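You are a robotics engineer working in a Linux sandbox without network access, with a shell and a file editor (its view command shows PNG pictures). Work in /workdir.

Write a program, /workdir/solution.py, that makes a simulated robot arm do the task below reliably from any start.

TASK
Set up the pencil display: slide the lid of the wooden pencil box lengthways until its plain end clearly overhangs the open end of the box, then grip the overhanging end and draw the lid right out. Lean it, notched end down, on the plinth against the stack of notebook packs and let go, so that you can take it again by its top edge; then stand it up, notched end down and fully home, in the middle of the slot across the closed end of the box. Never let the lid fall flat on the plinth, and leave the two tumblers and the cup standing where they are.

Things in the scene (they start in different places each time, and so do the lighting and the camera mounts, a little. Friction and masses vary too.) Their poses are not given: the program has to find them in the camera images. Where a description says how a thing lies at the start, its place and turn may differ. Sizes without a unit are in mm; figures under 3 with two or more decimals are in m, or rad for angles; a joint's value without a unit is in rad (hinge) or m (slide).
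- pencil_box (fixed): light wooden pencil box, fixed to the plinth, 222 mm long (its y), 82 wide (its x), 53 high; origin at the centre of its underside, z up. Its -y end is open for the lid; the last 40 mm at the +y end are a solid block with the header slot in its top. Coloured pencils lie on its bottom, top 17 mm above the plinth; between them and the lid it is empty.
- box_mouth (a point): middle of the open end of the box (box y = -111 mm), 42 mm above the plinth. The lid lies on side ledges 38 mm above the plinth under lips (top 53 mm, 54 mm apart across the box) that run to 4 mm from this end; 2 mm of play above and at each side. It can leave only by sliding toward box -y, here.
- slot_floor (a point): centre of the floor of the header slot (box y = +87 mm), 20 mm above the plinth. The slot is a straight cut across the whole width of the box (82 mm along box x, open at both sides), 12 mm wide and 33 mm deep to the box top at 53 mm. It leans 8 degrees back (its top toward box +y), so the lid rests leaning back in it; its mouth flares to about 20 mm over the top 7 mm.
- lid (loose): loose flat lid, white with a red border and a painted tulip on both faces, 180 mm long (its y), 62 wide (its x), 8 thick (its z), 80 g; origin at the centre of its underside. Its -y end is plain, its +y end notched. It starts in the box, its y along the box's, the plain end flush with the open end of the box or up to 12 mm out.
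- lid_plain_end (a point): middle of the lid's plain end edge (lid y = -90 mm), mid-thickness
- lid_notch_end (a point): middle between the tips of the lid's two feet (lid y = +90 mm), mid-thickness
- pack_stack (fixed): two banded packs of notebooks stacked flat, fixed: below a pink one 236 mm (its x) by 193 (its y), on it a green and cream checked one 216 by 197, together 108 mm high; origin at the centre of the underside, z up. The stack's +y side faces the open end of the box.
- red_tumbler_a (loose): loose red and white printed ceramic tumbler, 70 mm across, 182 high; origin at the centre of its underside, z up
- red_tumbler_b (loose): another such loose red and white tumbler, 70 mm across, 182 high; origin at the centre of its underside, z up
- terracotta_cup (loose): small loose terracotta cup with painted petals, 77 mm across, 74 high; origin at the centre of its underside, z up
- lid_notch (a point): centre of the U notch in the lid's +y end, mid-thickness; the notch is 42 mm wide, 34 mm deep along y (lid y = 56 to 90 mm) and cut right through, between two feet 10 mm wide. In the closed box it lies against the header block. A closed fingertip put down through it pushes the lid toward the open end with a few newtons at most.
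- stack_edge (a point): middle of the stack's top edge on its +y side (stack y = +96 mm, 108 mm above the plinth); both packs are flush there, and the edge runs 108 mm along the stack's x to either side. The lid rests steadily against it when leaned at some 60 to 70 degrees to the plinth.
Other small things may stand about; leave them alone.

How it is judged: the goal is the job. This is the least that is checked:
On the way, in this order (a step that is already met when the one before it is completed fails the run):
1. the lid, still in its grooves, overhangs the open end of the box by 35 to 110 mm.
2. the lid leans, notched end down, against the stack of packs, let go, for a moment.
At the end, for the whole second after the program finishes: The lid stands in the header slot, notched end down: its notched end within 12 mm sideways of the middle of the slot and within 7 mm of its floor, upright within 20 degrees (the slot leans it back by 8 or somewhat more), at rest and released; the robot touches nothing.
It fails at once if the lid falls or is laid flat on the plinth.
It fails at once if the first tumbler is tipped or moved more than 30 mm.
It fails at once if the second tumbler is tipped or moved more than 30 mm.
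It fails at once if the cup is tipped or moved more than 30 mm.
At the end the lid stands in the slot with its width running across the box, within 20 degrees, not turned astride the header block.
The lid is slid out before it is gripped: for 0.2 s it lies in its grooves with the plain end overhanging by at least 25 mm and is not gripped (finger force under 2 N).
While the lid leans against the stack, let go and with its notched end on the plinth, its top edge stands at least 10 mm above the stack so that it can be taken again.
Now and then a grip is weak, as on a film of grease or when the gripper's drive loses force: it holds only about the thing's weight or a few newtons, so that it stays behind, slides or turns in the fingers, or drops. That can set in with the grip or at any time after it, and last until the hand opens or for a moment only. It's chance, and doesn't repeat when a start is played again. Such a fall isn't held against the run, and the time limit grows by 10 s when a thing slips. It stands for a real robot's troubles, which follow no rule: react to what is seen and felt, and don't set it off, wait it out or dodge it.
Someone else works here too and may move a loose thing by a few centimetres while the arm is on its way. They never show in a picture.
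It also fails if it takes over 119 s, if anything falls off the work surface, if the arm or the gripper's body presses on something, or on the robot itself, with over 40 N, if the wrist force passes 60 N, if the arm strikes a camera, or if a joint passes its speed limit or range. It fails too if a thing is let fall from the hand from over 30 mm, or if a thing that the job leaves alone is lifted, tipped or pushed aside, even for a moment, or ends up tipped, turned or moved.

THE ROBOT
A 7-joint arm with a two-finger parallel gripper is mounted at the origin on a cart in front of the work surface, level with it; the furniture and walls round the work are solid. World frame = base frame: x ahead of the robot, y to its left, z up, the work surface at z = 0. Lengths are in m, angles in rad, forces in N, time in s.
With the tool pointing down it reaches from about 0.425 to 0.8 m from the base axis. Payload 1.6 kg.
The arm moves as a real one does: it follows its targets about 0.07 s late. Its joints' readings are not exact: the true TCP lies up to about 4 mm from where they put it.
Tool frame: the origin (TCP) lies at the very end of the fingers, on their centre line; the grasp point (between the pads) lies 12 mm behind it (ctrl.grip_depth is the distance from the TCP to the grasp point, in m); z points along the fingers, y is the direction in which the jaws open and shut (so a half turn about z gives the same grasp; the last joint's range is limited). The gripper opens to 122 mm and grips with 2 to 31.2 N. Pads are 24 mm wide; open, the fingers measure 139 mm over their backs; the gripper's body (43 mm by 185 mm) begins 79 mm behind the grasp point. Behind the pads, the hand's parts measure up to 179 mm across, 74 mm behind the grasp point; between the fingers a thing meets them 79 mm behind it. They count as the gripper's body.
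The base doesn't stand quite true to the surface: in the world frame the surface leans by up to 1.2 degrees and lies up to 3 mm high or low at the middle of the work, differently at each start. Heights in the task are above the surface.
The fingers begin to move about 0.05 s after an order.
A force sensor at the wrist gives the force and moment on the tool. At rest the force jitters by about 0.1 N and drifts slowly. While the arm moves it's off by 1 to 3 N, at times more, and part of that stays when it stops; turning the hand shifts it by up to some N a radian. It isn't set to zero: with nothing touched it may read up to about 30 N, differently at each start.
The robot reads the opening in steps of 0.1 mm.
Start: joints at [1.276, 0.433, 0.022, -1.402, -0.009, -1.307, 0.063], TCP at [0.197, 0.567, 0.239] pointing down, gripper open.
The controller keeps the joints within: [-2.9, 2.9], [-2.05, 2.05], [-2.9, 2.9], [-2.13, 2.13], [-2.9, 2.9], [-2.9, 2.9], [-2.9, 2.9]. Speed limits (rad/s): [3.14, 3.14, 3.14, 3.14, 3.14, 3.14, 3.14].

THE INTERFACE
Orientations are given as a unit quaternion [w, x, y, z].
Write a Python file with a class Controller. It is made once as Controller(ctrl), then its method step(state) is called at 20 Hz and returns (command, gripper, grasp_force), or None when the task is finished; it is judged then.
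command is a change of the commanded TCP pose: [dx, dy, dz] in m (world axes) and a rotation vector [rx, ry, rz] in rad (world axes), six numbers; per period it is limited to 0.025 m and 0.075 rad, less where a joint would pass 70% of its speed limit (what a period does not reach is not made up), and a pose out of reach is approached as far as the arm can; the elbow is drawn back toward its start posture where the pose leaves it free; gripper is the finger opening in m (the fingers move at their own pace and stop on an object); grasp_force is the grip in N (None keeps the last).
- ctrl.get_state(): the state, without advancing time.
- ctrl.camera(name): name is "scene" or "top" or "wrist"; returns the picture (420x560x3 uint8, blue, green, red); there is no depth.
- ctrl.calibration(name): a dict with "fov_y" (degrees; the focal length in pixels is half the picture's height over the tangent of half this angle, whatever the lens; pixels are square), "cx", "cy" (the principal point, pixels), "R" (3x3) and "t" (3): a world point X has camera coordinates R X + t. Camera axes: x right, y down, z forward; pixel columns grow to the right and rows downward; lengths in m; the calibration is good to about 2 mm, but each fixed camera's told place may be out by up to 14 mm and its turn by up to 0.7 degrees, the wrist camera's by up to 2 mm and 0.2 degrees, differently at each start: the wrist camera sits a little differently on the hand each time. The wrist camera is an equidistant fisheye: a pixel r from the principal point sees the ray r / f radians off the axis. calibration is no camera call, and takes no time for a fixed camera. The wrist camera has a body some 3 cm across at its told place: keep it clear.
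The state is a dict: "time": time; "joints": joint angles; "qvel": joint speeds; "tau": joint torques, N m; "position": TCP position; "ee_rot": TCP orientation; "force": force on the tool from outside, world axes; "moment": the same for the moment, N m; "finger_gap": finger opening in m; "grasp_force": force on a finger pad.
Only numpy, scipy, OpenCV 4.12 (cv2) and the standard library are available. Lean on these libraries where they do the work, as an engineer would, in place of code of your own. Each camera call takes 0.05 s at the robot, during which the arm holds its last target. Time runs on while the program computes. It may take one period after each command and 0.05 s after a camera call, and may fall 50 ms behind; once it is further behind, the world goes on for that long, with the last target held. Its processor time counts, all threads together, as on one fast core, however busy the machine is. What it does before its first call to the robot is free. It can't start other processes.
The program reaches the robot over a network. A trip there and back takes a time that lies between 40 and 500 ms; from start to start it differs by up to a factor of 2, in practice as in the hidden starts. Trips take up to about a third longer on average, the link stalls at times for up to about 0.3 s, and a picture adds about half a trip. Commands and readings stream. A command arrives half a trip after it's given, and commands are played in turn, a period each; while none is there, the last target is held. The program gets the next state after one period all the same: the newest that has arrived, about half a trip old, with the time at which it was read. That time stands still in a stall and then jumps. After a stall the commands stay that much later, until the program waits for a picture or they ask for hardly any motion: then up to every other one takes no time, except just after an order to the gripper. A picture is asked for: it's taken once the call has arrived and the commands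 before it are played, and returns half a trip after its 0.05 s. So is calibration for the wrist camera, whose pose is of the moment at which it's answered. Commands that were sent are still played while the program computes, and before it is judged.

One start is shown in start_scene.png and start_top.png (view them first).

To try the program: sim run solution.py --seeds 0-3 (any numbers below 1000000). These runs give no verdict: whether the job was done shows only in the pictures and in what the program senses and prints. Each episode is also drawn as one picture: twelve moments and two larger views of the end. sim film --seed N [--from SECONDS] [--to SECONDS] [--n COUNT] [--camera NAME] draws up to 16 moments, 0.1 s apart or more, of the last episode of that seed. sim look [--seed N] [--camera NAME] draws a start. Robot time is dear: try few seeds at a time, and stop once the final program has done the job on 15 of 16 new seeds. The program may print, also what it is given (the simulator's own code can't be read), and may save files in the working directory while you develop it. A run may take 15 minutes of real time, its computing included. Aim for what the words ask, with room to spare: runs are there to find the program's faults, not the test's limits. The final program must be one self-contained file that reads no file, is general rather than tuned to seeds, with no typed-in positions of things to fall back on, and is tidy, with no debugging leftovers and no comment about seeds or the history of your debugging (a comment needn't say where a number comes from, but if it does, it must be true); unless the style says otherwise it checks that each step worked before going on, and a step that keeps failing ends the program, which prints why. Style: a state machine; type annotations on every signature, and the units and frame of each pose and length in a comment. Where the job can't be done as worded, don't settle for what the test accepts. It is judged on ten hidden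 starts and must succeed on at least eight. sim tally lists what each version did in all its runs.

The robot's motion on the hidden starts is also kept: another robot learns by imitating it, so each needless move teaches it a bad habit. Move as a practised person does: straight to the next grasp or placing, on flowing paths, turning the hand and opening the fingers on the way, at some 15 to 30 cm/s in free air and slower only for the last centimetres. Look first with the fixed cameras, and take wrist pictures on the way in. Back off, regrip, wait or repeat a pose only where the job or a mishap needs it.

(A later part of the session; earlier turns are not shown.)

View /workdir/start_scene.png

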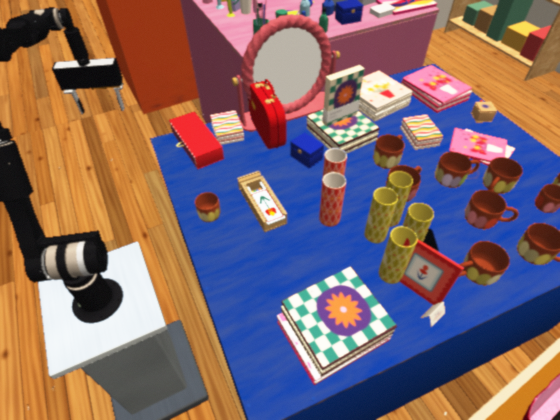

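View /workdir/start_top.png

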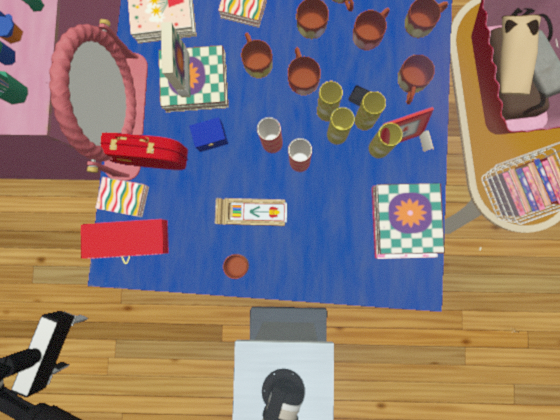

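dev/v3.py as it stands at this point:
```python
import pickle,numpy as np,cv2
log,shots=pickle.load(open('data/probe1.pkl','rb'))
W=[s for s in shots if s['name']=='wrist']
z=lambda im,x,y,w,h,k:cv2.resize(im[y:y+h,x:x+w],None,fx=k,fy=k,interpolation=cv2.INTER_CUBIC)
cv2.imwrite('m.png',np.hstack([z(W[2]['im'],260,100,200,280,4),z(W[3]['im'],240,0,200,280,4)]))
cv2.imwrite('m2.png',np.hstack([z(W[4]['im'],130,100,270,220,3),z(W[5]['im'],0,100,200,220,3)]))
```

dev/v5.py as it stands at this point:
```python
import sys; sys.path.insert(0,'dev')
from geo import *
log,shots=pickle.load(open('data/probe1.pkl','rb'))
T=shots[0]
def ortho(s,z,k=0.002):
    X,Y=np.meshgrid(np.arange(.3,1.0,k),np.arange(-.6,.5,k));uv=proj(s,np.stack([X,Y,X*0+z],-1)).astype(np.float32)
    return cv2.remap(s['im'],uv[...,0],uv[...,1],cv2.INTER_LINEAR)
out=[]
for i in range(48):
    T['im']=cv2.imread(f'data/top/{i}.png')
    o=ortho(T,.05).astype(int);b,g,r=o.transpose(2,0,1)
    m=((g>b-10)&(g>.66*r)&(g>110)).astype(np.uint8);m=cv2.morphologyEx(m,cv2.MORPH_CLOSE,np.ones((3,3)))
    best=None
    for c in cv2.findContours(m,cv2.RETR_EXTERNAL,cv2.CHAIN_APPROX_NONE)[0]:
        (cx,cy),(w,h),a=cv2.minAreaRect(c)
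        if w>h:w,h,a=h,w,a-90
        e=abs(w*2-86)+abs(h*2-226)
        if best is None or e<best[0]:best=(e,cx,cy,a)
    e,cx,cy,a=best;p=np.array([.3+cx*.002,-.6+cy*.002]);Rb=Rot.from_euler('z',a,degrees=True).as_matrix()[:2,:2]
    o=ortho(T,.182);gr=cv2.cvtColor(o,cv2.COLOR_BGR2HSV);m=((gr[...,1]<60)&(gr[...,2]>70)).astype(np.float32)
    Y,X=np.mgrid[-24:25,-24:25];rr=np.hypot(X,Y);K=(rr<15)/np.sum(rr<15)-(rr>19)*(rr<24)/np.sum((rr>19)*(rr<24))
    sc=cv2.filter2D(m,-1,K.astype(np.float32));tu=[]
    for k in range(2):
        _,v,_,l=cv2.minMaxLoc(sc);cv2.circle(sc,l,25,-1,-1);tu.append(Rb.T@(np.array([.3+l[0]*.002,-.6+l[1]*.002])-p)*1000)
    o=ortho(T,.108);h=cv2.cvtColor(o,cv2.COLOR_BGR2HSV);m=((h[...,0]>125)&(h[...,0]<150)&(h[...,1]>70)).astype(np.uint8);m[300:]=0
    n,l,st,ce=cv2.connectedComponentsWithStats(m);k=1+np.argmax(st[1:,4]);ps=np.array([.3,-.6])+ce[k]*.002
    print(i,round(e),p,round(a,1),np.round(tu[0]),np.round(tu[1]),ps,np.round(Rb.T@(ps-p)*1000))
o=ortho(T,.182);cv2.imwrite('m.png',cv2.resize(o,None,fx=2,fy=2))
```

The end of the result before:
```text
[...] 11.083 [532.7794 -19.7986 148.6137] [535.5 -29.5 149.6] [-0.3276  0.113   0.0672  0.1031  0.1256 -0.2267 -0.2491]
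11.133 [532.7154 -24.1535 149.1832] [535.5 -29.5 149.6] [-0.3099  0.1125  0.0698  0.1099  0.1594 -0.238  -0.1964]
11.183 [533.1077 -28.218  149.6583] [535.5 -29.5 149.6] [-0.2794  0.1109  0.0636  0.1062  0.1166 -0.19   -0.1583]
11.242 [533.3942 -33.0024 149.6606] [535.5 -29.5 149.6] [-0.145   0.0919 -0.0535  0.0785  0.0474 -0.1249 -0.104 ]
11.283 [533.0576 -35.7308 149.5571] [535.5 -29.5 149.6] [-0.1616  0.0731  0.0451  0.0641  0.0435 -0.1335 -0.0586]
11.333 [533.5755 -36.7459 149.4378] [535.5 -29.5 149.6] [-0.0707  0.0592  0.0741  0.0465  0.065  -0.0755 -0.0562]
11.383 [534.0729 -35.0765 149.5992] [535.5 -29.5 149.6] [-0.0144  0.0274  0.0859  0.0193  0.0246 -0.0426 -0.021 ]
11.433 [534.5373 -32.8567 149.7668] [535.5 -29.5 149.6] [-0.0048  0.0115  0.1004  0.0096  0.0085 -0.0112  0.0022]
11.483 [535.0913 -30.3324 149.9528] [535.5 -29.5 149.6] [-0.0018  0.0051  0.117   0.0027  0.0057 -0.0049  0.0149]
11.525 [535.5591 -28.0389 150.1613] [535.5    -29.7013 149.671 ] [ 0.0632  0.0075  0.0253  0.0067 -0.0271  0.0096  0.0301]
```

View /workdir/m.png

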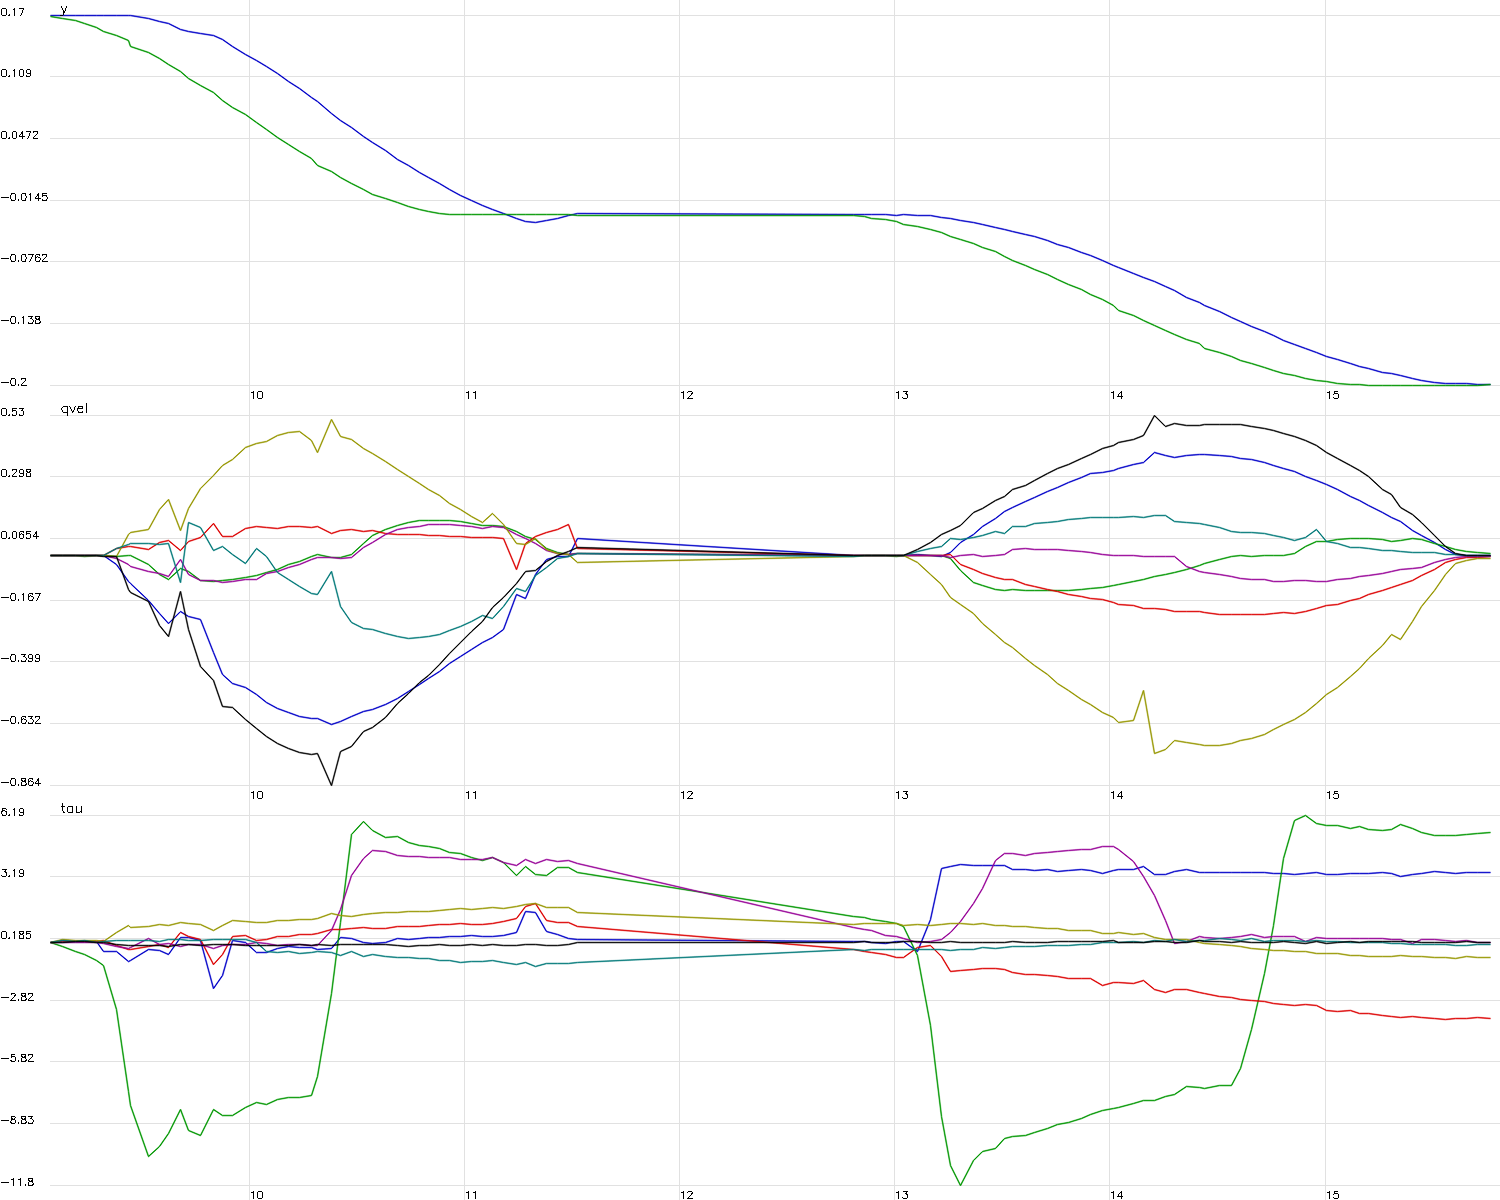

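```bash
cd /workdir; cat > solution.py <<'EOF'
"""Pencil display: slide the lid out of its box, lean it on the stack, take it again, stand it in the slot.

Units are m, rad, s and N unless a comment says otherwise. A pose is a 4x4 matrix that maps a thing's
own frame into its parent frame; the parent is the world (robot base) frame unless a comment names another.

Frames
  box    origin under its middle, -y toward the open end, z up
  lid    origin in the middle of its underside, +y toward the notch, z out of the face that the camera sees
  stack  origin on the plinth under the middle of the edge that faces the box, +y toward the box, z up
  tool   origin at the TCP, z along the fingers, y along the jaws, the wrist camera on the +x side
"""
from __future__ import annotations

from collections import Counter
from dataclasses import dataclass
from enum import Enum, auto
from itertools import product
from typing import Any, Callable, Generator, Iterable, Sequence

import cv2
import numpy as np
from scipy.optimize import least_squares
from scipy.spatial.transform import Rotation, Slerp

Array = np.ndarray
Pose = np.ndarray
Vector = Sequence[float] | np.ndarray
Colour = tuple[int, int, int]  # blue, green, red

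MM = 1e-3  # m
DEG = np.pi / 180  # rad
PERIOD = 0.05  # s

# The box (m and rad, box frame).
BOX_HALF_WIDTH, BOX_HALF_LENGTH, BOX_HEIGHT = 41 * MM, 111 * MM, 53 * MM
LEDGE_Z = 38 * MM
HEADER_Y = 71 * MM  # where the solid block begins
SLOT_FLOOR = (0.0, 87 * MM, 20 * MM)
SLOT_ANGLE = 98 * DEG  # of a lid in the slot, from lying flat

# The lid (m, lid frame).
LID_WIDTH, LID_HALF_LENGTH, LID_THICKNESS = 62 * MM, 90 * MM, 8 * MM
NOTCH_Y = 56 * MM  # the bottom of the notch
FLOWER = (0.0, -51 * MM, LID_THICKNESS)  # the middle of the tulip's yellow petal

# The stack (m, stack frame).
STACK_HEIGHT = 108 * MM
DAISY = (19 * MM, -97.5 * MM, STACK_HEIGHT)  # the middle of the orange flower on its cover

# The hand (m, tool frame).
PAD_HALF_WIDTH = 12 * MM
BODY_HALF_LENGTH = 93 * MM  # along the jaws
BODY_SETBACK = 86 * MM  # from the TCP back to the nearest wide part
REACH = (0.3, 0.9)  # from the base axis; things further in or out are not looked for

# How the job is done.
OVERHANG = 70 * MM  # of the plain end past the mouth after the push, along box -y
OVERHANG_TO_GRIP = 52 * MM  # the least that leaves the fingers room
PUSH_Z = 35 * MM  # of the fingertips in the notch, box frame
LEAN_ANGLE = 65 * DEG  # between the leaning lid and the plinth
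# Pitch of the hand in the lid frame: 0 is square to the face, 90 degrees is along the lid toward the notch.
DRAW_PITCH, PICK_UP_PITCH, RETAKE_PITCH = 30 * DEG, 10 * DEG, 76 * DEG
GRIP_INSET = 25 * MM  # of the grasp point from the plain end, along lid y
OPEN_GAP = 96 * MM  # between the pads
FIRM_GRIP, INSERT_GRIP = 30.0, 20.0  # N
BUMP_FORCE = 20.0  # N of change at the wrist that stops a move
FAST, BRISK, SLOW = 0.27, 0.14, 0.045  # m/s
MAX_TURN_RATE = 1.0  # rad/s
MAX_TRIES = 5  # of any one step


# ---------------------------------------------------------------- poses

def shift(x: float = 0.0, y: float = 0.0, z: float = 0.0) -> Pose:
    """A translation (m)."""
    pose = np.eye(4)
    pose[:3, 3] = x, y, z
    return pose


def turn(x: float = 0.0, y: float = 0.0, z: float = 0.0) -> Pose:
    """A rotation, given as a rotation vector (rad)."""
    pose = np.eye(4)
    pose[:3, :3] = cv2.Rodrigues(np.array([x, y, z], float))[0]
    return pose


def inverse(pose: Pose) -> Pose:
    return np.linalg.inv(pose)


def apply(pose: Pose, points: Vector) -> Array:
    """Points (m) of a pose's own frame in its parent frame; a stack of poses gives a stack of results."""
    rotated = np.asarray(points, float) @ np.swapaxes(pose[..., :3, :3], -1, -2)
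    return rotated + (pose[:3, 3] if pose.ndim == 2 else pose[:, None, :3, 3])


def about(point: Vector, rotation: Pose) -> Pose:
    """A rotation about a point (m, same frame) instead of about the origin."""
    return shift(*point) @ rotation @ inverse(shift(*point))


def difference(start: Pose, end: Pose) -> Array:
    """Translation (m) and rotation vector (rad) from one pose to another, in the parent's axes."""
    rotation = Rotation.from_matrix(end[:3, :3] @ start[:3, :3].T)
    return np.r_[end[:3, 3] - start[:3, 3], rotation.as_rotvec()]


def heading(pose: Pose) -> float:
    """Turn (rad) of a pose's x axis about the parent's z axis."""
    return float(np.arctan2(pose[1, 0], pose[0, 0]))


def slope(lid: Pose) -> float:
    """Angle (rad) by which a lid is raised from flat, plain end up, in the parent frame."""
    return float(np.arctan2(-lid[2, 1], lid[2, 2]))


def hand(pitch: float = 0.0, roll: float = 0.0) -> Pose:
    """Tool orientation with the jaws along the parent's x and the camera on its +y side.

    It points down, but for pitch (rad) toward +y and roll (rad) toward +x.
    """
    down = np.array([[0, 1, 0, 0], [1, 0, 0, 0], [0, 0, -1, 0], [0, 0, 0, 1.0]])
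    return turn(y=-roll) @ turn(x=pitch) @ down


FOOT = shift(y=LID_HALF_LENGTH)  # lid frame: the edge of the notched end on which a leaning lid stands


def lid_in_grooves(overhang: float) -> Pose:
    """Lid pose in the box frame, its plain end `overhang` (m) past the mouth."""
    return shift(y=LID_HALF_LENGTH - BOX_HALF_LENGTH - overhang, z=LEDGE_Z)


def lid_by_stack(angle: float, out: float = 0.0, up: float = 0.0) -> Pose:
    """Lid pose in the stack frame at `angle` (rad), its foot `out` and `up` (m) from its place when leaning."""
    return shift(y=STACK_HEIGHT / np.tan(LEAN_ANGLE) + out, z=up) @ turn(x=-angle) @ inverse(FOOT)


def lid_in_slot(raised: float = 0.0) -> Pose:
    """Lid pose in the box frame, `raised` (m) along the slot from fully home."""
    return shift(*SLOT_FLOOR) @ turn(x=-SLOT_ANGLE) @ shift(y=-LID_HALF_LENGTH - raised, z=-LID_THICKNESS / 2)


# ---------------------------------------------------------------- what the things look like

@dataclass(frozen=True)
class Edges:
    """Points on the colour edges of a thing, in its own frame."""
    points: Array  # m
    along: Array  # unit vectors along the edge
    across: Array  # unit vectors across it
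    contrast: Array  # change of colour when it is crossed that way


class Pattern:
    """A flat picture on a thing, painted from polygons (mm, x and y of the thing's frame) at height z (m)."""

    SCALE = 4  # canvas pixels per mm

    def __init__(self, z: float, cell: float, shapes: list[tuple[Colour, Array]]) -> None:
        """The first shape is the rectangular ground; `cell` (mm) spaces the colour samples."""
        low, high = shapes[0][1].min(axis=0), shapes[0][1].max(axis=0)
        width, height = ((high - low) * self.SCALE).astype(int)
        canvas = np.zeros((height, width, 3), np.uint8)
        for colour, polygon in shapes:
            cv2.fillPoly(canvas, [np.round((polygon - low) * self.SCALE).astype(np.int32)], colour)

        columns, rows = ((high - low) / cell).astype(int)
        grid = (np.mgrid[:rows, :columns].reshape(2, -1).T[:, ::-1] + 0.5) / (columns, rows)
        self.points = np.c_[(low + grid * (high - low)) * MM, np.full(len(grid), z)]
        self.colours = cv2.resize(canvas, (columns, rows), interpolation=cv2.INTER_AREA).reshape(-1, 3)

        spots, tangents = [], []
        for _, polygon in shapes[1:]:
            for a, b in zip(polygon, np.roll(polygon, -1, axis=0)):
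                length = np.linalg.norm(b - a)
                count = max(1, round(length / cell))
                spots.append(a + np.outer((np.arange(count) + 0.5) / count, b - a))
                tangents.append(np.tile((b - a) / length, (count, 1)))
        spot, along = np.vstack(spots), np.vstack(tangents)
        across = along[:, ::-1] * (1, -1)
        sides = [np.clip((spot + side * across - low) * self.SCALE, 0, (width - 1, height - 1)).astype(int)
                 for side in (-1, 1)]
        before, after = (canvas[side[:, 1], side[:, 0]].astype(float) for side in sides)
        shown = np.linalg.norm(after - before, axis=1) > 100
        flat = np.zeros(shown.sum())
        self.edges = Edges(np.c_[spot[shown] * MM, flat + z], np.c_[along[shown], flat],
                           np.c_[across[shown], flat], (after - before)[shown])


def rectangle(x0: float, x1: float, y0: float, y1: float) -> Array:
    return np.array([(x0, y0), (x1, y0), (x1, y1), (x0, y1)], float)


def lid_pattern() -> Pattern:
    """The red border and the tulip (mm, lid frame)."""
    white, red, green, yellow = (235, 235, 235), (40, 40, 195), (100, 135, 70), (15, 225, 245)
    leaf = np.array([(4.6, 28.6), (19.1, -1.3), (12.4, -4.6), (-2.1, 25.3)])
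    petal = np.array([(0, -33.2), (12, -33.2), (16.8, -36.5), (18.9, -43), (13.8, -62.6), (0, -59.4)])
    heart = np.array([(7.2, -33.2), (7.2, -62), (5, -66.6), (0, -68.5), (-5, -66.6), (-7.2, -62), (-7.2, -33.2)])
    mirror = (-1, 1)
    return Pattern(LID_THICKNESS, 4.0, [
        (white, rectangle(-31, 31, -90, 56)),
        (red, rectangle(-28, 28, -83.6, 49.6)), (white, rectangle(-25.5, 25.5, -81.1, 47.1)),
        (green, rectangle(-1.7, 1.7, -33.2, 30.6)), (green, leaf), (green, leaf * mirror),
        (red, petal), (red, petal * mirror), (yellow, heart)])


def cover_pattern() -> Pattern:
    """The checked cover with its purple disc and orange flower (mm, stack frame)."""
    cream, green, purple, orange = (220, 235, 240), (135, 160, 75), (135, 80, 115), (70, 140, 240)
    xs = np.r_[-105.0, 105.0 - 28.25 * np.arange(7, -1, -1)]
    ys = -3.0 - 31.5 * np.arange(7)
    shapes = [(cream, rectangle(xs[0], xs[-1], ys[-1], ys[0]))]
    shapes += [(green, rectangle(xs[i], xs[i + 1], ys[j + 1], ys[j]))
               for i, j in product(range(8), range(6)) if (i + j) % 2 == 0]
    angles = np.arange(24) * 15 * DEG
    ring = np.c_[np.cos(angles), np.sin(angles)]
    centre = np.array(DAISY[:2]) / MM
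    disc = centre + np.sign(ring) * np.abs(ring) ** 0.8 * (64.0, 65.0)
    daisy = centre + ring * np.tile([50.0, 33.0], 12)[:, None] * (0.92, 1.0)
    return Pattern(STACK_HEIGHT, 8.0, shapes + [(purple, disc), (orange, daisy)])


def box_outline(eye: Array) -> Edges:
    """Where the box stands out against the blue plinth, seen from `eye` (m, box frame)."""
    x, y, z = np.eye(3)
    w, h, l = BOX_HALF_WIDTH, BOX_HEIGHT, BOX_HALF_LENGTH
    # Each edge: its two ends and the normals of the faces that meet in it. The mouth and the slot are left out.
    lines = [((-w, l, h), (w, l, h), y, z), ((-w, l, 0), (w, l, 0), y, -z), ((-w, -l, 0), (w, -l, 0), -y, -z)]
    for s in (-1, 1):
        lines += [((s * w, -l, h), (s * w, HEADER_Y, h), s * x, z), ((s * w, -l, 0), (s * w, l, 0), s * x, -z),
                  ((s * w, -l, 0), (s * w, -l, h), s * x, -y), ((s * w, l, 0), (s * w, l, h), s * x, y)]
    rows = []
    for a, b, normal_1, normal_2 in lines:
        a, b = np.array(a), np.array(b)
        if ((eye - a) @ normal_1) * ((eye - a) @ normal_2) < 0:
            length = np.linalg.norm(b - a)
            rows += [(a + (b - a) * d / length, (b - a) / length, (normal_1 + normal_2) / np.sqrt(2))
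                     for d in np.arange(4 * MM, length - 2 * MM, 3 * MM)]
    points, along, across = (np.array(column) for column in zip(*rows))
    return Edges(points, along, across, np.tile([100.0, 0.0, -100.0], (len(points), 1)))


LID, COVER = lid_pattern(), cover_pattern()
# Ranges of hue, saturation and value.
YELLOW = ((22, 130, 110), (36, 255, 255))
ORANGE = ((8, 130, 150), (20, 255, 255))
BLUE = ((100, 60, 20), (125, 255, 255))


# ---------------------------------------------------------------- seeing

class View:
    """One picture, and where it was taken from."""

    def __init__(self, picture: Array, calibration: dict[str, Any], camera: Pose, fisheye: bool) -> None:
        self.picture = picture
        self.camera = camera  # world pose of the camera
        self.fisheye = fisheye
        self.focal = picture.shape[0] / 2 / np.tan(calibration["fov_y"] * DEG / 2)  # pixels
        self.centre = np.array([calibration["cx"], calibration["cy"]])  # pixels
        self.sharp = picture.astype(np.float32)
        self.soft = cv2.GaussianBlur(self.sharp, (0, 0), 1.5 if fisheye else 0.6)

    def project(self, pose: Pose, points: Array) -> Array:
        """Pixels of points (m) given in the frame of `pose`."""
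        seen = apply(inverse(self.camera) @ pose, points)
        if self.fisheye:
            off_axis = np.hypot(seen[..., 0], seen[..., 1]) + 1e-12
            scale = np.arctan2(off_axis, seen[..., 2]) / off_axis
        else:
            scale = 1 / seen[..., 2]
        return self.centre + self.focal * scale[..., None] * seen[..., :2]

    def point_at(self, pixel: Array, height: float) -> Array:
        """World point (m) seen at a pixel, given its world z (m)."""
        ray = (pixel - self.centre) / self.focal
        if self.fisheye:
            angle = np.linalg.norm(ray)
            ray = np.r_[ray * np.sinc(angle / np.pi), np.cos(angle)]
        else:
            ray = np.r_[ray, 1.0]
        ray = self.camera[:3, :3] @ ray
        return self.camera[:3, 3] + ray * (height - self.camera[2, 3]) / ray[2]

    def mask(self, hsv_range: tuple[Colour, Colour]) -> Array:
        return cv2.inRange(cv2.cvtColor(self.picture, cv2.COLOR_BGR2HSV), *hsv_range)

    def patches(self, hsv_range: tuple[Colour, Colour], area: float, height: float) -> list[Array]:
        """Centres (pixels) of the patches of a colour, within reach, of roughly `area` (m^2) at world z `height`."""
        _, _, stats, centres = cv2.connectedComponentsWithStats(self.mask(hsv_range))
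        found = []
        for size, centre in zip(stats[1:, cv2.CC_STAT_AREA], centres[1:]):
            point = self.point_at(centre, height)
            metres_per_pixel = np.linalg.norm(point - self.camera[:3, 3]) / self.focal
            if 0.15 < size * metres_per_pixel ** 2 / area < 3 and REACH[0] < np.hypot(*point[:2]) < REACH[1]:
                found.append(centre)
        return found

    def best_match(self, pattern: Pattern, guesses: Iterable[Pose]) -> tuple[Pose, float]:
        """The world pose among the guesses at which the picture is most like the pattern, and that correlation."""
        poses = np.array(list(guesses))
        if len(poses) == 0:
            return np.eye(4), 0.0
        wanted = pattern.colours - pattern.colours.mean(axis=0)
        scores = []
        for batch in np.array_split(poses, len(poses) // 200 + 1):
            seen = sample(self.soft, self.project(batch, pattern.points))
            seen -= seen.mean(axis=1, keepdims=True)
            seen = seen.reshape(len(batch), -1)
            scores.append(seen @ wanted.ravel() / (np.linalg.norm(seen, axis=1) * np.linalg.norm(wanted) + 1e-6))
        score = np.concatenate(scores)
        return poses[score.argmax()], float(score.max())

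    def find_edges(self, edges: Edges, pose: Pose, reach: float) -> tuple[Array, Array, Array]:
        """Search up to `reach` pixels across each edge; returns the pixels, their normals and which were found."""
        pixels = self.project(pose, edges.points)
        tangent = self.project(pose, edges.points + MM * edges.along) - pixels
        normal = tangent[:, ::-1] * (1, -1) / np.linalg.norm(tangent, axis=1, keepdims=True)
        crossing = self.project(pose, edges.points + MM * edges.across) - pixels
        normal *= np.sign((normal * crossing).sum(axis=1, keepdims=True))

        offsets = np.arange(-reach - 1, reach + 1.1, 0.5)  # pixels
        colours = sample(self.sharp, pixels[:, None] + offsets[:, None] * normal[:, None])
        profile = np.einsum("ikc,ic->ik", colours, edges.contrast) / (edges.contrast ** 2).sum(axis=1)[:, None]
        rise, offsets = profile[:, 2:] - profile[:, :-2], offsets[1:-1]
        peak = 1 + (rise * (1 - 0.3 * np.abs(offsets) / reach))[:, 1:-1].argmax(axis=1)
        left, top, right = (rise[np.arange(len(peak)), peak + k] for k in (-1, 0, 1))
        offset = offsets[peak] + np.clip(0.25 * (right - left) / np.maximum(2 * top - left - right, 1e-6), -0.5, 0.5)
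        return pixels + offset[:, None] * normal, normal, top > 0.1

    def fit(self, edges: Edges, guess: Pose, slack: Vector, reach: float = 5.0) -> tuple[Pose, float]:
        """Refine a world pose until its edges lie on the picture's; also returns the share of them that do.

        `slack` is how far the guess may be out along (m) and about (rad) its own axes; `reach` is in pixels.
        """
        def posed(change: Array) -> Pose:
            return guess @ shift(*(change * slack)[:3]) @ turn(*(change * slack)[3:])

        def misses(change: Array) -> Array:
            return ((self.project(posed(change), edges.points) - pixels) * normals).sum(axis=1)[found]

        def residuals(change: Array) -> Array:
            miss = misses(change)
            return np.r_[miss / np.sqrt(1 + (2 * miss / radius) ** 2), change]

        estimate = np.zeros(6)
        for radius in (reach, reach, 3.0, 2.0, 1.5):
            pixels, normals, found = self.find_edges(edges, posed(estimate), radius)
            estimate = least_squares(residuals, estimate, method="lm", max_nfev=60, ftol=1e-4).x
        return posed(estimate), float((np.abs(misses(estimate)) < 1.0).sum() / len(found))


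def sample(picture: Array, pixels: Array) -> Array:
    """A picture's values at a 2-D array of pixel positions."""
    return cv2.remap(picture, pixels.astype(np.float32), None, cv2.INTER_LINEAR, borderMode=cv2.BORDER_REPLICATE)


def scatter(pose: Pose, span: float, step: float, turns: Vector = (0.0,)) -> Array:
    """Poses up to `span` (m) from a pose along its own x and y, `step` (m) apart, at each turn (rad) about its z."""
    offsets = np.arange(-span, span + step / 2, step)
    shifts = np.array([shift(x, y) for x, y in product(offsets, offsets)])
    return np.concatenate([pose @ shifts @ turn(z=angle) for angle in turns])


def search(view: View, pattern: Pattern, mark: Vector, pixels: list[Array],
           heights: Vector, slopes: Vector = (0.0,)) -> tuple[Pose, float]:
    """Find a pattern at any heading, its `mark` (m, own frame) seen at one of the pixels; returns pose and score.

    `heights` are the mark's possible world z (m) and `slopes` the pattern's possible tilts about its x (rad).
    """
    attitudes = np.array([turn(z=yaw) @ turn(x=-tilt) @ inverse(shift(*mark))
                          for yaw, tilt in product(np.arange(0, 360, 7.5) * DEG, slopes)])
    places = [shift(*view.point_at(pixel, height)) for pixel, height in product(pixels, heights)]
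    pose, score = view.best_match(pattern, (pose for place in places for pose in place @ attitudes))
    if score > 0:
        pose, score = view.best_match(pattern, scatter(pose, 4 * MM, 2 * MM, np.arange(-4, 5) * DEG))
    return pose, score


# ---------------------------------------------------------------- paths

@dataclass(frozen=True)
class Via:
    """One leg of a path."""
    pose: Pose  # world pose of the TCP at its end
    speed: float  # m/s
    gap: float | None = None  # finger opening (m) to order as it begins


def plan(start: Pose, vias: Sequence[Via], pivot: Pose) -> list[tuple[Pose, float | None]]:
    """World poses of the TCP, one per period, with the orders for the fingers; corners and ends are rounded.

    `pivot` (tool frame) is the point that runs straight along each leg while the hand turns.
    """
    poses = np.array([start] + [via.pose for via in vias])
    keys = poses @ pivot
    durations = []
    for i, via in enumerate(vias):
        leg = difference(poses[i], poses[i + 1])
        length = max(np.linalg.norm(leg[:3]), np.linalg.norm(keys[i + 1, :3, 3] - keys[i, :3, 3]))
        turn_rate = min(MAX_TURN_RATE, via.speed / 0.15)
        durations.append(max(length / via.speed, np.linalg.norm(leg[3:]) / turn_rate, 1e-3))
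    knots = np.r_[0.0, np.cumsum(durations)]

    window = np.hanning(11)[1:-1]
    half = len(window) // 2
    ticks = np.arange(1 - half, np.ceil(knots[-1] / PERIOD) + half + 1)
    times = np.clip((ticks[:, None] + np.arange(-half, half + 1)) * PERIOD, 0.0, knots[-1])
    attitude = Slerp(knots, Rotation.from_matrix(keys[:, :3, :3]))
    path = []
    for row in times:
        pose = shift(*(np.average(np.interp(row, knots, keys[:, k, 3]), weights=window) for k in range(3)))
        pose[:3, :3] = attitude(row).mean(window).as_matrix()
        leg = min(np.searchsorted(knots, row[half], side="right"), len(vias)) - 1
        path.append((pose @ inverse(pivot), vias[leg].gap))
    return path


# ---------------------------------------------------------------- the job

class Step(Enum):
    SURVEY = auto()  # find the box and the stack with the top camera
    SLIDE = auto()  # push the lid out with a fingertip in its notch
    DRAW = auto()  # grip the overhanging end and draw the lid out
    LEAN = auto()  # lean it on the stack and let go
    RETAKE = auto()  # take it by its top edge
    STAND = auto()  # put it into the slot
    RELEASE = auto()  # let go, withdraw and check
    SEARCH = auto()  # after a mishap: find where the lid has got to
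    PICK_UP = auto()  # after a mishap: take it from where it lies
    DONE = auto()


Motion = Generator[Array, None, Any]  # yields one command per period


class Mishap(Exception):
    """A step did not work; `remedy` is the step to go on with."""

    def __init__(self, reason: str, remedy: Step) -> None:
        super().__init__(reason)
        self.remedy = remedy


class Controller:
    """State machine: each Step has a handler that yields commands and returns the next Step."""

    def __init__(self, ctrl: Any) -> None:
        self.ctrl = ctrl
        self.state: dict[str, Any] = ctrl.get_state()
        self.target = self.tcp()  # commanded world pose of the TCP
        self.gap: float = self.state["finger_gap"]  # commanded opening (m)
        self.force = FIRM_GRIP  # commanded grip (N)
        self.lens: dict[str, Any] = {}  # calibration of the wrist camera
        self.mount = np.eye(4)  # pose of the wrist camera in the tool frame
        self.box, self.lid, self.stack = np.eye(4), np.eye(4), np.eye(4)  # world poses, as last seen
        self.held: Pose | None = None  # pose of the lid in the tool frame while it is gripped
        self.box_is_rough = True  # as long as only the top camera has seen it
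        self.roll_by_box = self.roll_by_mouth = 0.0  # rad, see roll_to_clear
        self.commands = self.run()

    def step(self, state: dict[str, Any]) -> tuple[Array, float, float] | None:
        self.state = state
        command = next(self.commands, None)
        return None if command is None else (command, self.gap, self.force)

    def run(self) -> Motion:
        handlers: dict[Step, Callable[[], Motion]] = {
            Step.SURVEY: self.survey, Step.SLIDE: self.slide, Step.DRAW: self.draw, Step.LEAN: self.lean,
            Step.RETAKE: self.retake, Step.STAND: self.stand, Step.RELEASE: self.release,
            Step.SEARCH: self.search_lid, Step.PICK_UP: self.pick_up}
        tries: Counter[Step] = Counter()
        step, trouble = Step.SURVEY, ""
        while step is not Step.DONE:
            tries[step] += 1
            if tries[step] > MAX_TRIES:
                print(f"Giving up: {step.name} has been tried {MAX_TRIES} times. Last trouble: {trouble}.")
                return
            try:
                step = yield from handlers[step]()
            except Mishap as mishap:
                print(f"{self.state['time']:.1f} s, {step.name}: {mishap}; going on with {mishap.remedy.name}.")
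                step, trouble = mishap.remedy, str(mishap)
        print("The lid stands in the slot.")

    # ------------------------------------------------------------ moving and feeling

    def tcp(self) -> Pose:
        """World pose of the TCP as last read."""
        pose = shift(*self.state["position"])
        pose[:3, :3] = Rotation.from_quat(np.roll(self.state["ee_rot"], -1)).as_matrix()
        return pose

    def wait(self, seconds: float) -> Motion:
        for _ in range(round(seconds / PERIOD)):
            yield np.zeros(6)

    def move(self, *vias: Via, on_bump: Step = Step.SEARCH) -> Motion:
        """Follow a path. Raises a Mishap if the lid is lost, or, after backing off, if the hand bumps."""
        pivot = np.eye(4) if self.held is None else self.held @ FOOT
        at_rest = np.array(self.state["force"])
        trail = [self.target]
        for pose, gap in plan(self.target, vias, pivot):
            self.gap = self.gap if gap is None else gap
            yield from self.command(pose)
            trail.append(pose)
            self.check_hold()
            if np.linalg.norm(self.state["force"] - at_rest) > BUMP_FORCE:
                for earlier in trail[:-20:-1]:
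                    yield from self.command(earlier)
                raise Mishap("the hand met something", on_bump)

    def command(self, pose: Pose) -> Motion:
        """Command the TCP to a nearby world pose in one period."""
        change = difference(self.target, pose)
        self.target = pose
        yield change

    def carry(self, lid: Pose, speed: float) -> Via:
        """The leg that brings the held lid to a world pose at `speed` (m/s)."""
        return Via(lid @ inverse(self.held), speed)

    def check_hold(self) -> None:
        if self.held is not None and self.state["finger_gap"] < LID_WIDTH - 10 * MM:
            self.held = None
            raise Mishap("the lid has slipped out of the fingers", Step.SEARCH)

    def grip_pose(self, pitch: float, roll: float = 0.0) -> Pose:
        """World pose of the TCP that grips the plain end across its width; pitch and roll (rad) in the lid frame."""
        grasp_point = shift(y=GRIP_INSET - LID_HALF_LENGTH, z=LID_THICKNESS / 2)
        return self.lid @ grasp_point @ hand(pitch, roll) @ shift(z=self.ctrl.grip_depth)

    def grip(self, force: float, retry: Step) -> Motion:
        """Close the fingers with `force` (N), and check by opening and force that they hold the lid."""
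        self.gap, self.force = 0.0, force
        deadline = self.state["time"] + 1.6  # s
        while self.state["grasp_force"] < 0.6 * force and self.state["time"] < deadline:
            yield from self.wait(PERIOD)
        if abs(self.state["finger_gap"] - LID_WIDTH) > 5 * MM or self.state["grasp_force"] < 0.6 * force:
            felt = f"{self.state['grasp_force']:.0f} N at {self.state['finger_gap'] / MM:.0f} mm"
            yield from self.let_go()
            raise Mishap(f"no proper grip ({felt})", retry)
        self.held = inverse(self.target) @ self.lid

    def let_go(self) -> Motion:
        self.gap, self.held = OPEN_GAP, None
        yield from self.wait(0.3)

    # ------------------------------------------------------------ looking

    def look(self) -> Generator[Array, None, View]:
        """Take a wrist picture once the arm has come to rest."""
        yield from self.wait(0.25)
        picture = self.ctrl.camera("wrist")
        self.state = self.ctrl.get_state()
        self.check_hold()
        if np.linalg.norm(difference(self.target, self.tcp())[:3]) > 3 * MM:
            self.target = self.tcp()  # what the arm has not reached is not made up later
        return View(picture, self.lens, self.tcp() @ self.mount, fisheye=True)

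    def see_lid(self, view: View, guesses: Iterable[Pose], remedy: Step) -> None:
        """Update the lid's world pose, starting from the best of some guesses."""
        rough, _ = view.best_match(LID, guesses)
        lid, support = view.fit(LID.edges, rough, (8 * MM,) * 3 + (5 * DEG, 2 * DEG, 3 * DEG))
        if support < 0.4:
            raise Mishap("the lid is not where it was expected", remedy)
        self.lid = lid

    def see_held_lid(self, view: View) -> float:
        """Update where the lid sits in the fingers; returns how far (m) its foot has strayed there."""
        expected = self.tcp() @ self.held
        grasp_point = (0.0, GRIP_INSET - LID_HALF_LENGTH, LID_THICKNESS / 2)
        swings = np.array([expected @ about(grasp_point, turn(x=-a)) for a in np.arange(-30, 61, 2) * DEG])
        slips = [shift(y=y, z=z) for y, z in product(np.arange(-12, 33, 4) * MM, (-6 * MM, 0, 6 * MM))]
        self.see_lid(view, (pose for slip in slips for pose in swings @ slip), Step.SEARCH)
        self.held = inverse(self.tcp()) @ self.lid
        return float(np.linalg.norm(difference(expected @ FOOT, self.lid @ FOOT)[:3]))

    def see_box(self, view: View, guesses: Iterable[Pose], remedy: Step) -> None:
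        """Update the box's world pose, trying each of some guesses."""
        fits = [view.fit(box_outline(apply(inverse(guess), view.camera[:3, 3])), guess,
                         (8 * MM, 8 * MM, 3 * MM, 0.7 * DEG, 0.7 * DEG, 1.5 * DEG), reach=9.0) for guess in guesses]
        box, support = max(fits, key=lambda fit: fit[1])
        if support < 0.3:
            raise Mishap("the box is not where it was expected", remedy)
        self.box = box

    def see_stack(self, view: View) -> None:
        """Update the stack's world pose."""
        rough, _ = view.best_match(COVER, scatter(self.stack, 20 * MM, 4 * MM))
        stack, support = view.fit(COVER.edges, rough, (8 * MM, 8 * MM, 8 * MM, 0.7 * DEG, 0.7 * DEG, 2 * DEG))
        if support < 0.15:
            raise Mishap("the stack is not where it was expected", Step.LEAN)
        self.stack = stack

    def overhang(self) -> float:
        """How far (m) the lid's plain end lies past the mouth, along box -y."""
        return -BOX_HALF_LENGTH - apply(inverse(self.box) @ self.lid, (0, -LID_HALF_LENGTH, 0))[1]

    def is_in_grooves(self) -> bool:
        x, y, z = apply(inverse(self.box) @ self.lid, (0, LID_HALF_LENGTH, 0))  # m, the foot in the box frame
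        aligned = self.box[:3, 1] @ self.lid[:3, 1] > np.cos(20 * DEG)
        return aligned and abs(x) < 8 * MM and y > -BOX_HALF_LENGTH - 5 * MM and abs(z - LEDGE_Z) < 9 * MM

    def is_leaning(self) -> bool:
        lid = inverse(self.stack) @ self.lid
        _, y, z = apply(lid, (0, LID_HALF_LENGTH, 0))  # m, the foot in the stack frame
        return 45 * DEG < slope(lid) < 85 * DEG and abs(heading(lid)) < 25 * DEG and y < 0.12 and abs(z) < 15 * MM

    def slot_miss(self) -> Array:
        """Where (m) the lid's notched end is from fully home: sideways, down the slot and across it."""
        notched_end = (0, LID_HALF_LENGTH, LID_THICKNESS / 2)
        return apply(inverse(self.box @ lid_in_slot()) @ self.lid, notched_end) - notched_end

    def is_standing(self) -> bool:
        lid = inverse(self.box) @ self.lid
        home = np.all(np.abs(self.slot_miss()) < (10 * MM, 6 * MM, 7 * MM))
        return bool(home) and abs(slope(lid) - 90 * DEG) < 20 * DEG and abs(heading(lid)) < 15 * DEG

    def roll_to_clear(self, top: View, y_from: float, y_to: float) -> float:
        """Roll (rad) that keeps the hand's body off whatever stands beyond the box's axis in a range of box y (m)."""
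        xs, ys = np.arange(62, 130) * MM, np.arange(y_from, y_to, 3 * MM)
        ground = np.array([[(x, y, 0.0) for x in xs] for y in ys])
        taken = (sample(top.mask(BLUE), top.project(self.box, ground)) < 128).sum(axis=0) > 1
        room = (xs[taken.argmax()] if taken.any() else xs[-1]) - 15 * MM
        rolls = np.arange(0, 19) * DEG
        too_wide = BODY_HALF_LENGTH * np.cos(rolls) - BODY_SETBACK * np.sin(rolls) > room
        return rolls[min(too_wide.sum(), len(rolls) - 1)]

    # ------------------------------------------------------------ the steps

    def survey(self) -> Motion:
        yield from self.wait(PERIOD)
        self.lens = self.ctrl.calibration("wrist")
        self.state = self.ctrl.get_state()
        self.mount = inverse(self.tcp()) @ camera_pose(self.lens)
        calibration = self.ctrl.calibration("top")
        top = View(self.ctrl.camera("top"), calibration, camera_pose(calibration), fisheye=False)

        lid_top = LEDGE_Z + LID_THICKNESS
        self.lid, score = search(top, LID, FLOWER, top.patches(YELLOW, 450 * MM ** 2, lid_top), [lid_top])
        if score < 0.4:
            raise Mishap("the top camera does not show the lid", Step.SURVEY)
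        self.box = self.lid @ inverse(lid_in_grooves(6 * MM))

        daisies = [pixel for pixel in top.patches(ORANGE, 5000 * MM ** 2, STACK_HEIGHT)
                   if apply(inverse(self.box), top.point_at(pixel, STACK_HEIGHT))[1] < -BOX_HALF_LENGTH]
        self.stack, score = search(top, COVER, DAISY, daisies, [STACK_HEIGHT])
        if score < 0.5:
            raise Mishap("the top camera does not show the stack", Step.SURVEY)
        self.stack = top.fit(COVER.edges, self.stack, (5 * MM, 5 * MM, 1e-4, 1e-3, 1e-3, 2 * DEG), reach=2.0)[0]

        self.roll_by_box = self.roll_to_clear(top, -0.17, 0.11)
        self.roll_by_mouth = self.roll_to_clear(top, -0.35, -0.17)
        return Step.SLIDE

    def slide(self) -> Motion:
        pusher = hand(roll=self.roll_by_box)
        hover = self.lid @ shift(y=NOTCH_Y + 18 * MM) @ pusher @ shift(z=-75 * MM)
        way_in = np.array(self.target)
        way_in[:2, 3] += 0.7 * (hover - self.target)[:2, 3]
        way_in[:3, :3] = hover[:3, :3]
        way_in[2, 3] = max(hover[2, 3], 0.8 * self.target[2, 3])
        yield from self.move(Via(way_in, FAST, 70 * MM), Via(hover, 0.7 * FAST))

        view = yield from self.look()
        self.see_lid(view, scatter(self.lid, 36 * MM, 4 * MM, (-2 * DEG, 2 * DEG)), Step.SEARCH)
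        stack_from_box = inverse(self.box) @ self.stack
        level_lid = shift(*self.lid[:3, 3]) @ turn(z=heading(self.lid))
        self.see_box(view, (level_lid @ inverse(lid_in_grooves(out * MM)) for out in (5, 18, 31, 44)), Step.SLIDE)
        if self.box_is_rough:  # the top camera is about as far out for the stack as it was for the box
            moved = self.box @ stack_from_box
            self.stack[:3, 3] = moved[:3, 3]
            self.box_is_rough = False
        if self.overhang() > OVERHANG_TO_GRIP:
            return Step.DRAW

        # Fingertip positions (m, box frame); with the hand rolled, the fingers are centred at the lid's level.
        x, notch_y, _ = apply(inverse(self.box) @ self.lid, (0, NOTCH_Y, 0))
        x += (LEDGE_Z + LID_THICKNESS - PUSH_Z) * np.tan(self.roll_by_box)
        entry_y = min((notch_y + HEADER_Y) / 2, notch_y + PAD_HALF_WIDTH + 10 * MM)
        end_y = apply(lid_in_grooves(OVERHANG), (0, NOTCH_Y + PAD_HALF_WIDTH, 0))[1]
        entry, end = (self.box @ shift(x, y, PUSH_Z) @ pusher for y in (entry_y, end_y))
        yield from self.move(Via(entry @ shift(z=-32 * MM), 0.1, 0.0), Via(entry, SLOW),
                             Via(entry @ shift(x=-6 * MM), SLOW), Via(end, 0.08), on_bump=Step.SLIDE)
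        self.lid = self.box @ lid_in_grooves(OVERHANG)
        return Step.DRAW

    def draw(self) -> Motion:
        ready = self.grip_pose(DRAW_PITCH, self.roll_by_mouth) @ shift(z=-45 * MM)
        vias = [Via(ready, 0.8 * FAST, OPEN_GAP)]
        if self.gap < LID_WIDTH:  # the fingertips are still in the notch
            clear = self.target @ shift(x=2 * MM, z=-45 * MM)
            over = self.box @ shift(y=-BOX_HALF_LENGTH, z=0.1) @ hand(DRAW_PITCH / 2, self.roll_by_box)
            vias = [Via(clear, BRISK), Via(over, 0.8 * FAST, OPEN_GAP)] + vias
        yield from self.move(*vias)

        view = yield from self.look()
        self.see_box(view, [self.box], Step.SEARCH)
        along = [self.box @ lid_in_grooves(out) for out in np.arange(0, 130, 3) * MM]
        self.see_lid(view, along + [self.lid], Step.SEARCH)
        if not self.is_in_grooves():
            raise Mishap("the lid is out of its grooves", Step.PICK_UP)
        if self.overhang() < OVERHANG_TO_GRIP:
            raise Mishap(f"the lid overhangs by only {self.overhang() / MM:.0f} mm", Step.SLIDE)

        grip = self.grip_pose(DRAW_PITCH, self.roll_by_mouth)
        yield from self.move(Via(grip @ shift(z=-15 * MM), 0.1), Via(grip, SLOW))
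        yield from self.grip(FIRM_GRIP, Step.DRAW)

        to_go = 2 * LID_HALF_LENGTH - self.overhang() + 15 * MM
        drawn = shift(*(-to_go * self.box[:3, 1])) @ self.lid
        yield from self.bring_to_stack(self.carry(drawn, 0.1))
        return Step.LEAN

    def bring_to_stack(self, *first: Via) -> Motion:
        """After the first legs, raise the plain end on the way to just short of the leaning place."""
        short = self.stack @ lid_by_stack(LEAN_ANGLE + 5 * DEG, out=20 * MM, up=20 * MM)
        yield from self.move(*first, self.carry(short, 0.8 * FAST))

    def lean(self) -> Motion:
        view = yield from self.look()
        self.see_stack(view)
        self.see_held_lid(view)
        # The foot is set down first and the lid tipped about it, which also works if it swings in the fingers.
        angle = max(slope(inverse(self.stack) @ self.lid), LEAN_ANGLE + 3 * DEG)
        yield from self.move(self.carry(self.stack @ lid_by_stack(angle, up=10 * MM), 0.08),
                             self.carry(self.stack @ lid_by_stack(angle), SLOW),
                             self.carry(self.stack @ lid_by_stack(LEAN_ANGLE), SLOW), on_bump=Step.LEAN)
        yield from self.wait(0.15)
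        yield from self.let_go()
        self.lid = self.stack @ lid_by_stack(LEAN_ANGLE)
        return Step.RETAKE

    def retake(self) -> Motion:
        yield from self.move(Via(self.grip_pose(RETAKE_PITCH) @ shift(z=-50 * MM), FAST, OPEN_GAP))
        view = yield from self.look()
        angles = np.arange(50, 82, 2) * DEG
        sideways = (inverse(self.stack) @ self.lid)[0, 3] + np.arange(-40, 41, 4) * MM
        outs = STACK_HEIGHT * (1 / np.tan(angles) - 1 / np.tan(LEAN_ANGLE))
        leaning = [self.stack @ shift(x) @ lid_by_stack(angle, out) for x in sideways for angle, out in zip(angles, outs)]
        self.see_lid(view, leaning + [self.lid], Step.SEARCH)
        if not self.is_leaning():
            raise Mishap("the lid does not lean on the stack", Step.SEARCH)

        grip = self.grip_pose(RETAKE_PITCH)
        yield from self.move(Via(grip @ shift(z=-35 * MM), 0.08), Via(grip @ shift(z=-12 * MM), 0.1), Via(grip, SLOW))
        yield from self.grip(INSERT_GRIP, Step.RETAKE)

        lifted = shift(*apply(self.stack, (0, 15 * MM, 30 * MM)) - self.stack[:3, 3]) @ self.lid
        by_mouth = self.box @ shift(y=-BOX_HALF_LENGTH - 60 * MM, z=BOX_HEIGHT + 35 * MM) @ turn(x=-88 * DEG)
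        yield from self.move(self.carry(lifted, BRISK), self.carry(by_mouth @ inverse(FOOT), FAST),
                             self.carry(self.box @ shift(y=-40 * MM) @ lid_in_slot(68 * MM), FAST),
                             self.carry(self.box @ lid_in_slot(58 * MM), BRISK))
        return Step.STAND

    def stand(self) -> Motion:
        view = yield from self.look()
        self.see_box(view, [self.box], Step.STAND)
        self.see_held_lid(view)
        yield from self.move(self.carry(self.box @ lid_in_slot(45 * MM), 0.06),
                             self.carry(self.box @ lid_in_slot(), SLOW), on_bump=Step.STAND)

        view = yield from self.look()
        self.see_box(view, [self.box], Step.STAND)
        self.see_held_lid(view)
        if not self.is_standing():
            yield from self.move(Via(shift(z=45 * MM) @ self.target, 0.08))
            raise Mishap("the lid has not gone home", Step.STAND)
        return Step.RELEASE

    def release(self) -> Motion:
        yield from self.let_go()
        yield from self.move(Via(self.target @ shift(z=-60 * MM), BRISK))
        view = yield from self.look()
        rocked = [self.box @ about(SLOT_FLOOR, turn(x=-a)) @ lid_in_slot() for a in np.arange(-8, 13) * DEG]
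        self.see_lid(view, (pose @ shift(x * MM) for pose in rocked for x in range(-9, 10, 3)), Step.SEARCH)
        if not self.is_standing():
            raise Mishap("the lid does not stand in the slot", Step.SEARCH)
        return Step.DONE

    def search_lid(self) -> Motion:
        yield from self.wait(PERIOD)
        return Step.SEARCH

    def pick_up(self) -> Motion:
        yield from self.wait(PERIOD)
        return Step.SEARCH


def camera_pose(calibration: dict[str, Any]) -> Pose:
    """World pose of a camera."""
    world_in_camera = shift(*calibration["t"])
    world_in_camera[:3, :3] = calibration["R"]
    return inverse(world_in_camera)
EOF
cat > dev/t1.py <<'EOF'
import sys,time,pickle; sys.path[:0]=['.','dev']
import numpy as np,cv2
from solution import *
np.set_printoptions(precision=2,suppress=True,linewidth=200)
def show(P): return np.r_[P[:3,3]*1000,Rotation.from_matrix(P[:3,:3]).as_euler('xyz',degrees=True)]
def overlay(v,items,k=2):
    im=cv2.resize(v.picture,None,fx=k,fy=k,interpolation=cv2.INTER_CUBIC)
    for e,P in items:
        for u in v.project(P,e.points): cv2.circle(im,tuple(np.round((u+.5)*k-.5).astype(int).tolist()),1,(255,0,255),-1)
    return im
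if __name__=='__main__':
  log,shots=pickle.load(open('data/probe1.pkl','rb'))
  cal=shots[0]['cal']
  class C: 
    grip_depth=.0115
    def get_state(s): return shots[0]['st']
    def calibration(s,n): return cal if n=='top' else shots[2]['cal']
    def camera(s,n): return s.im
  for i in range(47,-1,-1):
    c=C();c.im=cv2.imread(f'data/top/{i}.png');k=Controller(c);t=time.process_time()
    try: list(k.survey())
    except Mishap as e: print(e)
    print(i,round(time.process_time()-t,2),show(k.box)[[0,1,5]],show(inverse(k.box)@k.stack)[[0,1,5]],round(k.roll_by_box/DEG),round(k.roll_by_mouth/DEG))
  W=[View(s['im'],s['cal'],camera_pose(s['cal']),True) for s in shots if s['name']=='wrist'];ims=[]
  for i in (1,2,3,5,6):
    v=W[i];t=time.process_time();r,sc=v.best_match(LID,scatter(k.lid,.036,.004,(-.03,.03)));t1=time.process_time()
    L,s1=v.fit(LID.edges,r,(8*MM,)*3+(5*DEG,2*DEG,3*DEG));t2=time.process_time()
    g=shift(*L[:3,3])@turn(z=heading(L))@inverse(lid_in_grooves(.005));e=box_outline(apply(inverse(g),v.camera[:3,3]))
    B,s2=v.fit(e,g,(8*MM,8*MM,3*MM,.7*DEG,.7*DEG,1.5*DEG),9)
    print(i,round(sc,2),round(s1,2),round(s2,2),show(L),show(B),show(inverse(B)@L),round(t1-t,2),round(t2-t1,2));ims.append(overlay(v,[(LID.edges,L),(e,B)]))
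  for i in (4,5):
    v=W[i];r,sc=v.best_match(COVER,scatter(k.stack,.02,.004));S,s1=v.fit(COVER.edges,r,(8*MM,)*3+(.7*DEG,.7*DEG,2*DEG));print(sc,s1,show(S),show(k.stack))
    if i==4: ims.append(overlay(v,[(COVER.edges,S)]))
  cv2.imwrite('m.png',np.vstack([np.hstack(ims[1:3]),np.hstack(ims[4:6])]))
EOF
OMP_NUM_THREADS=1 python3 dev/t1.py
```

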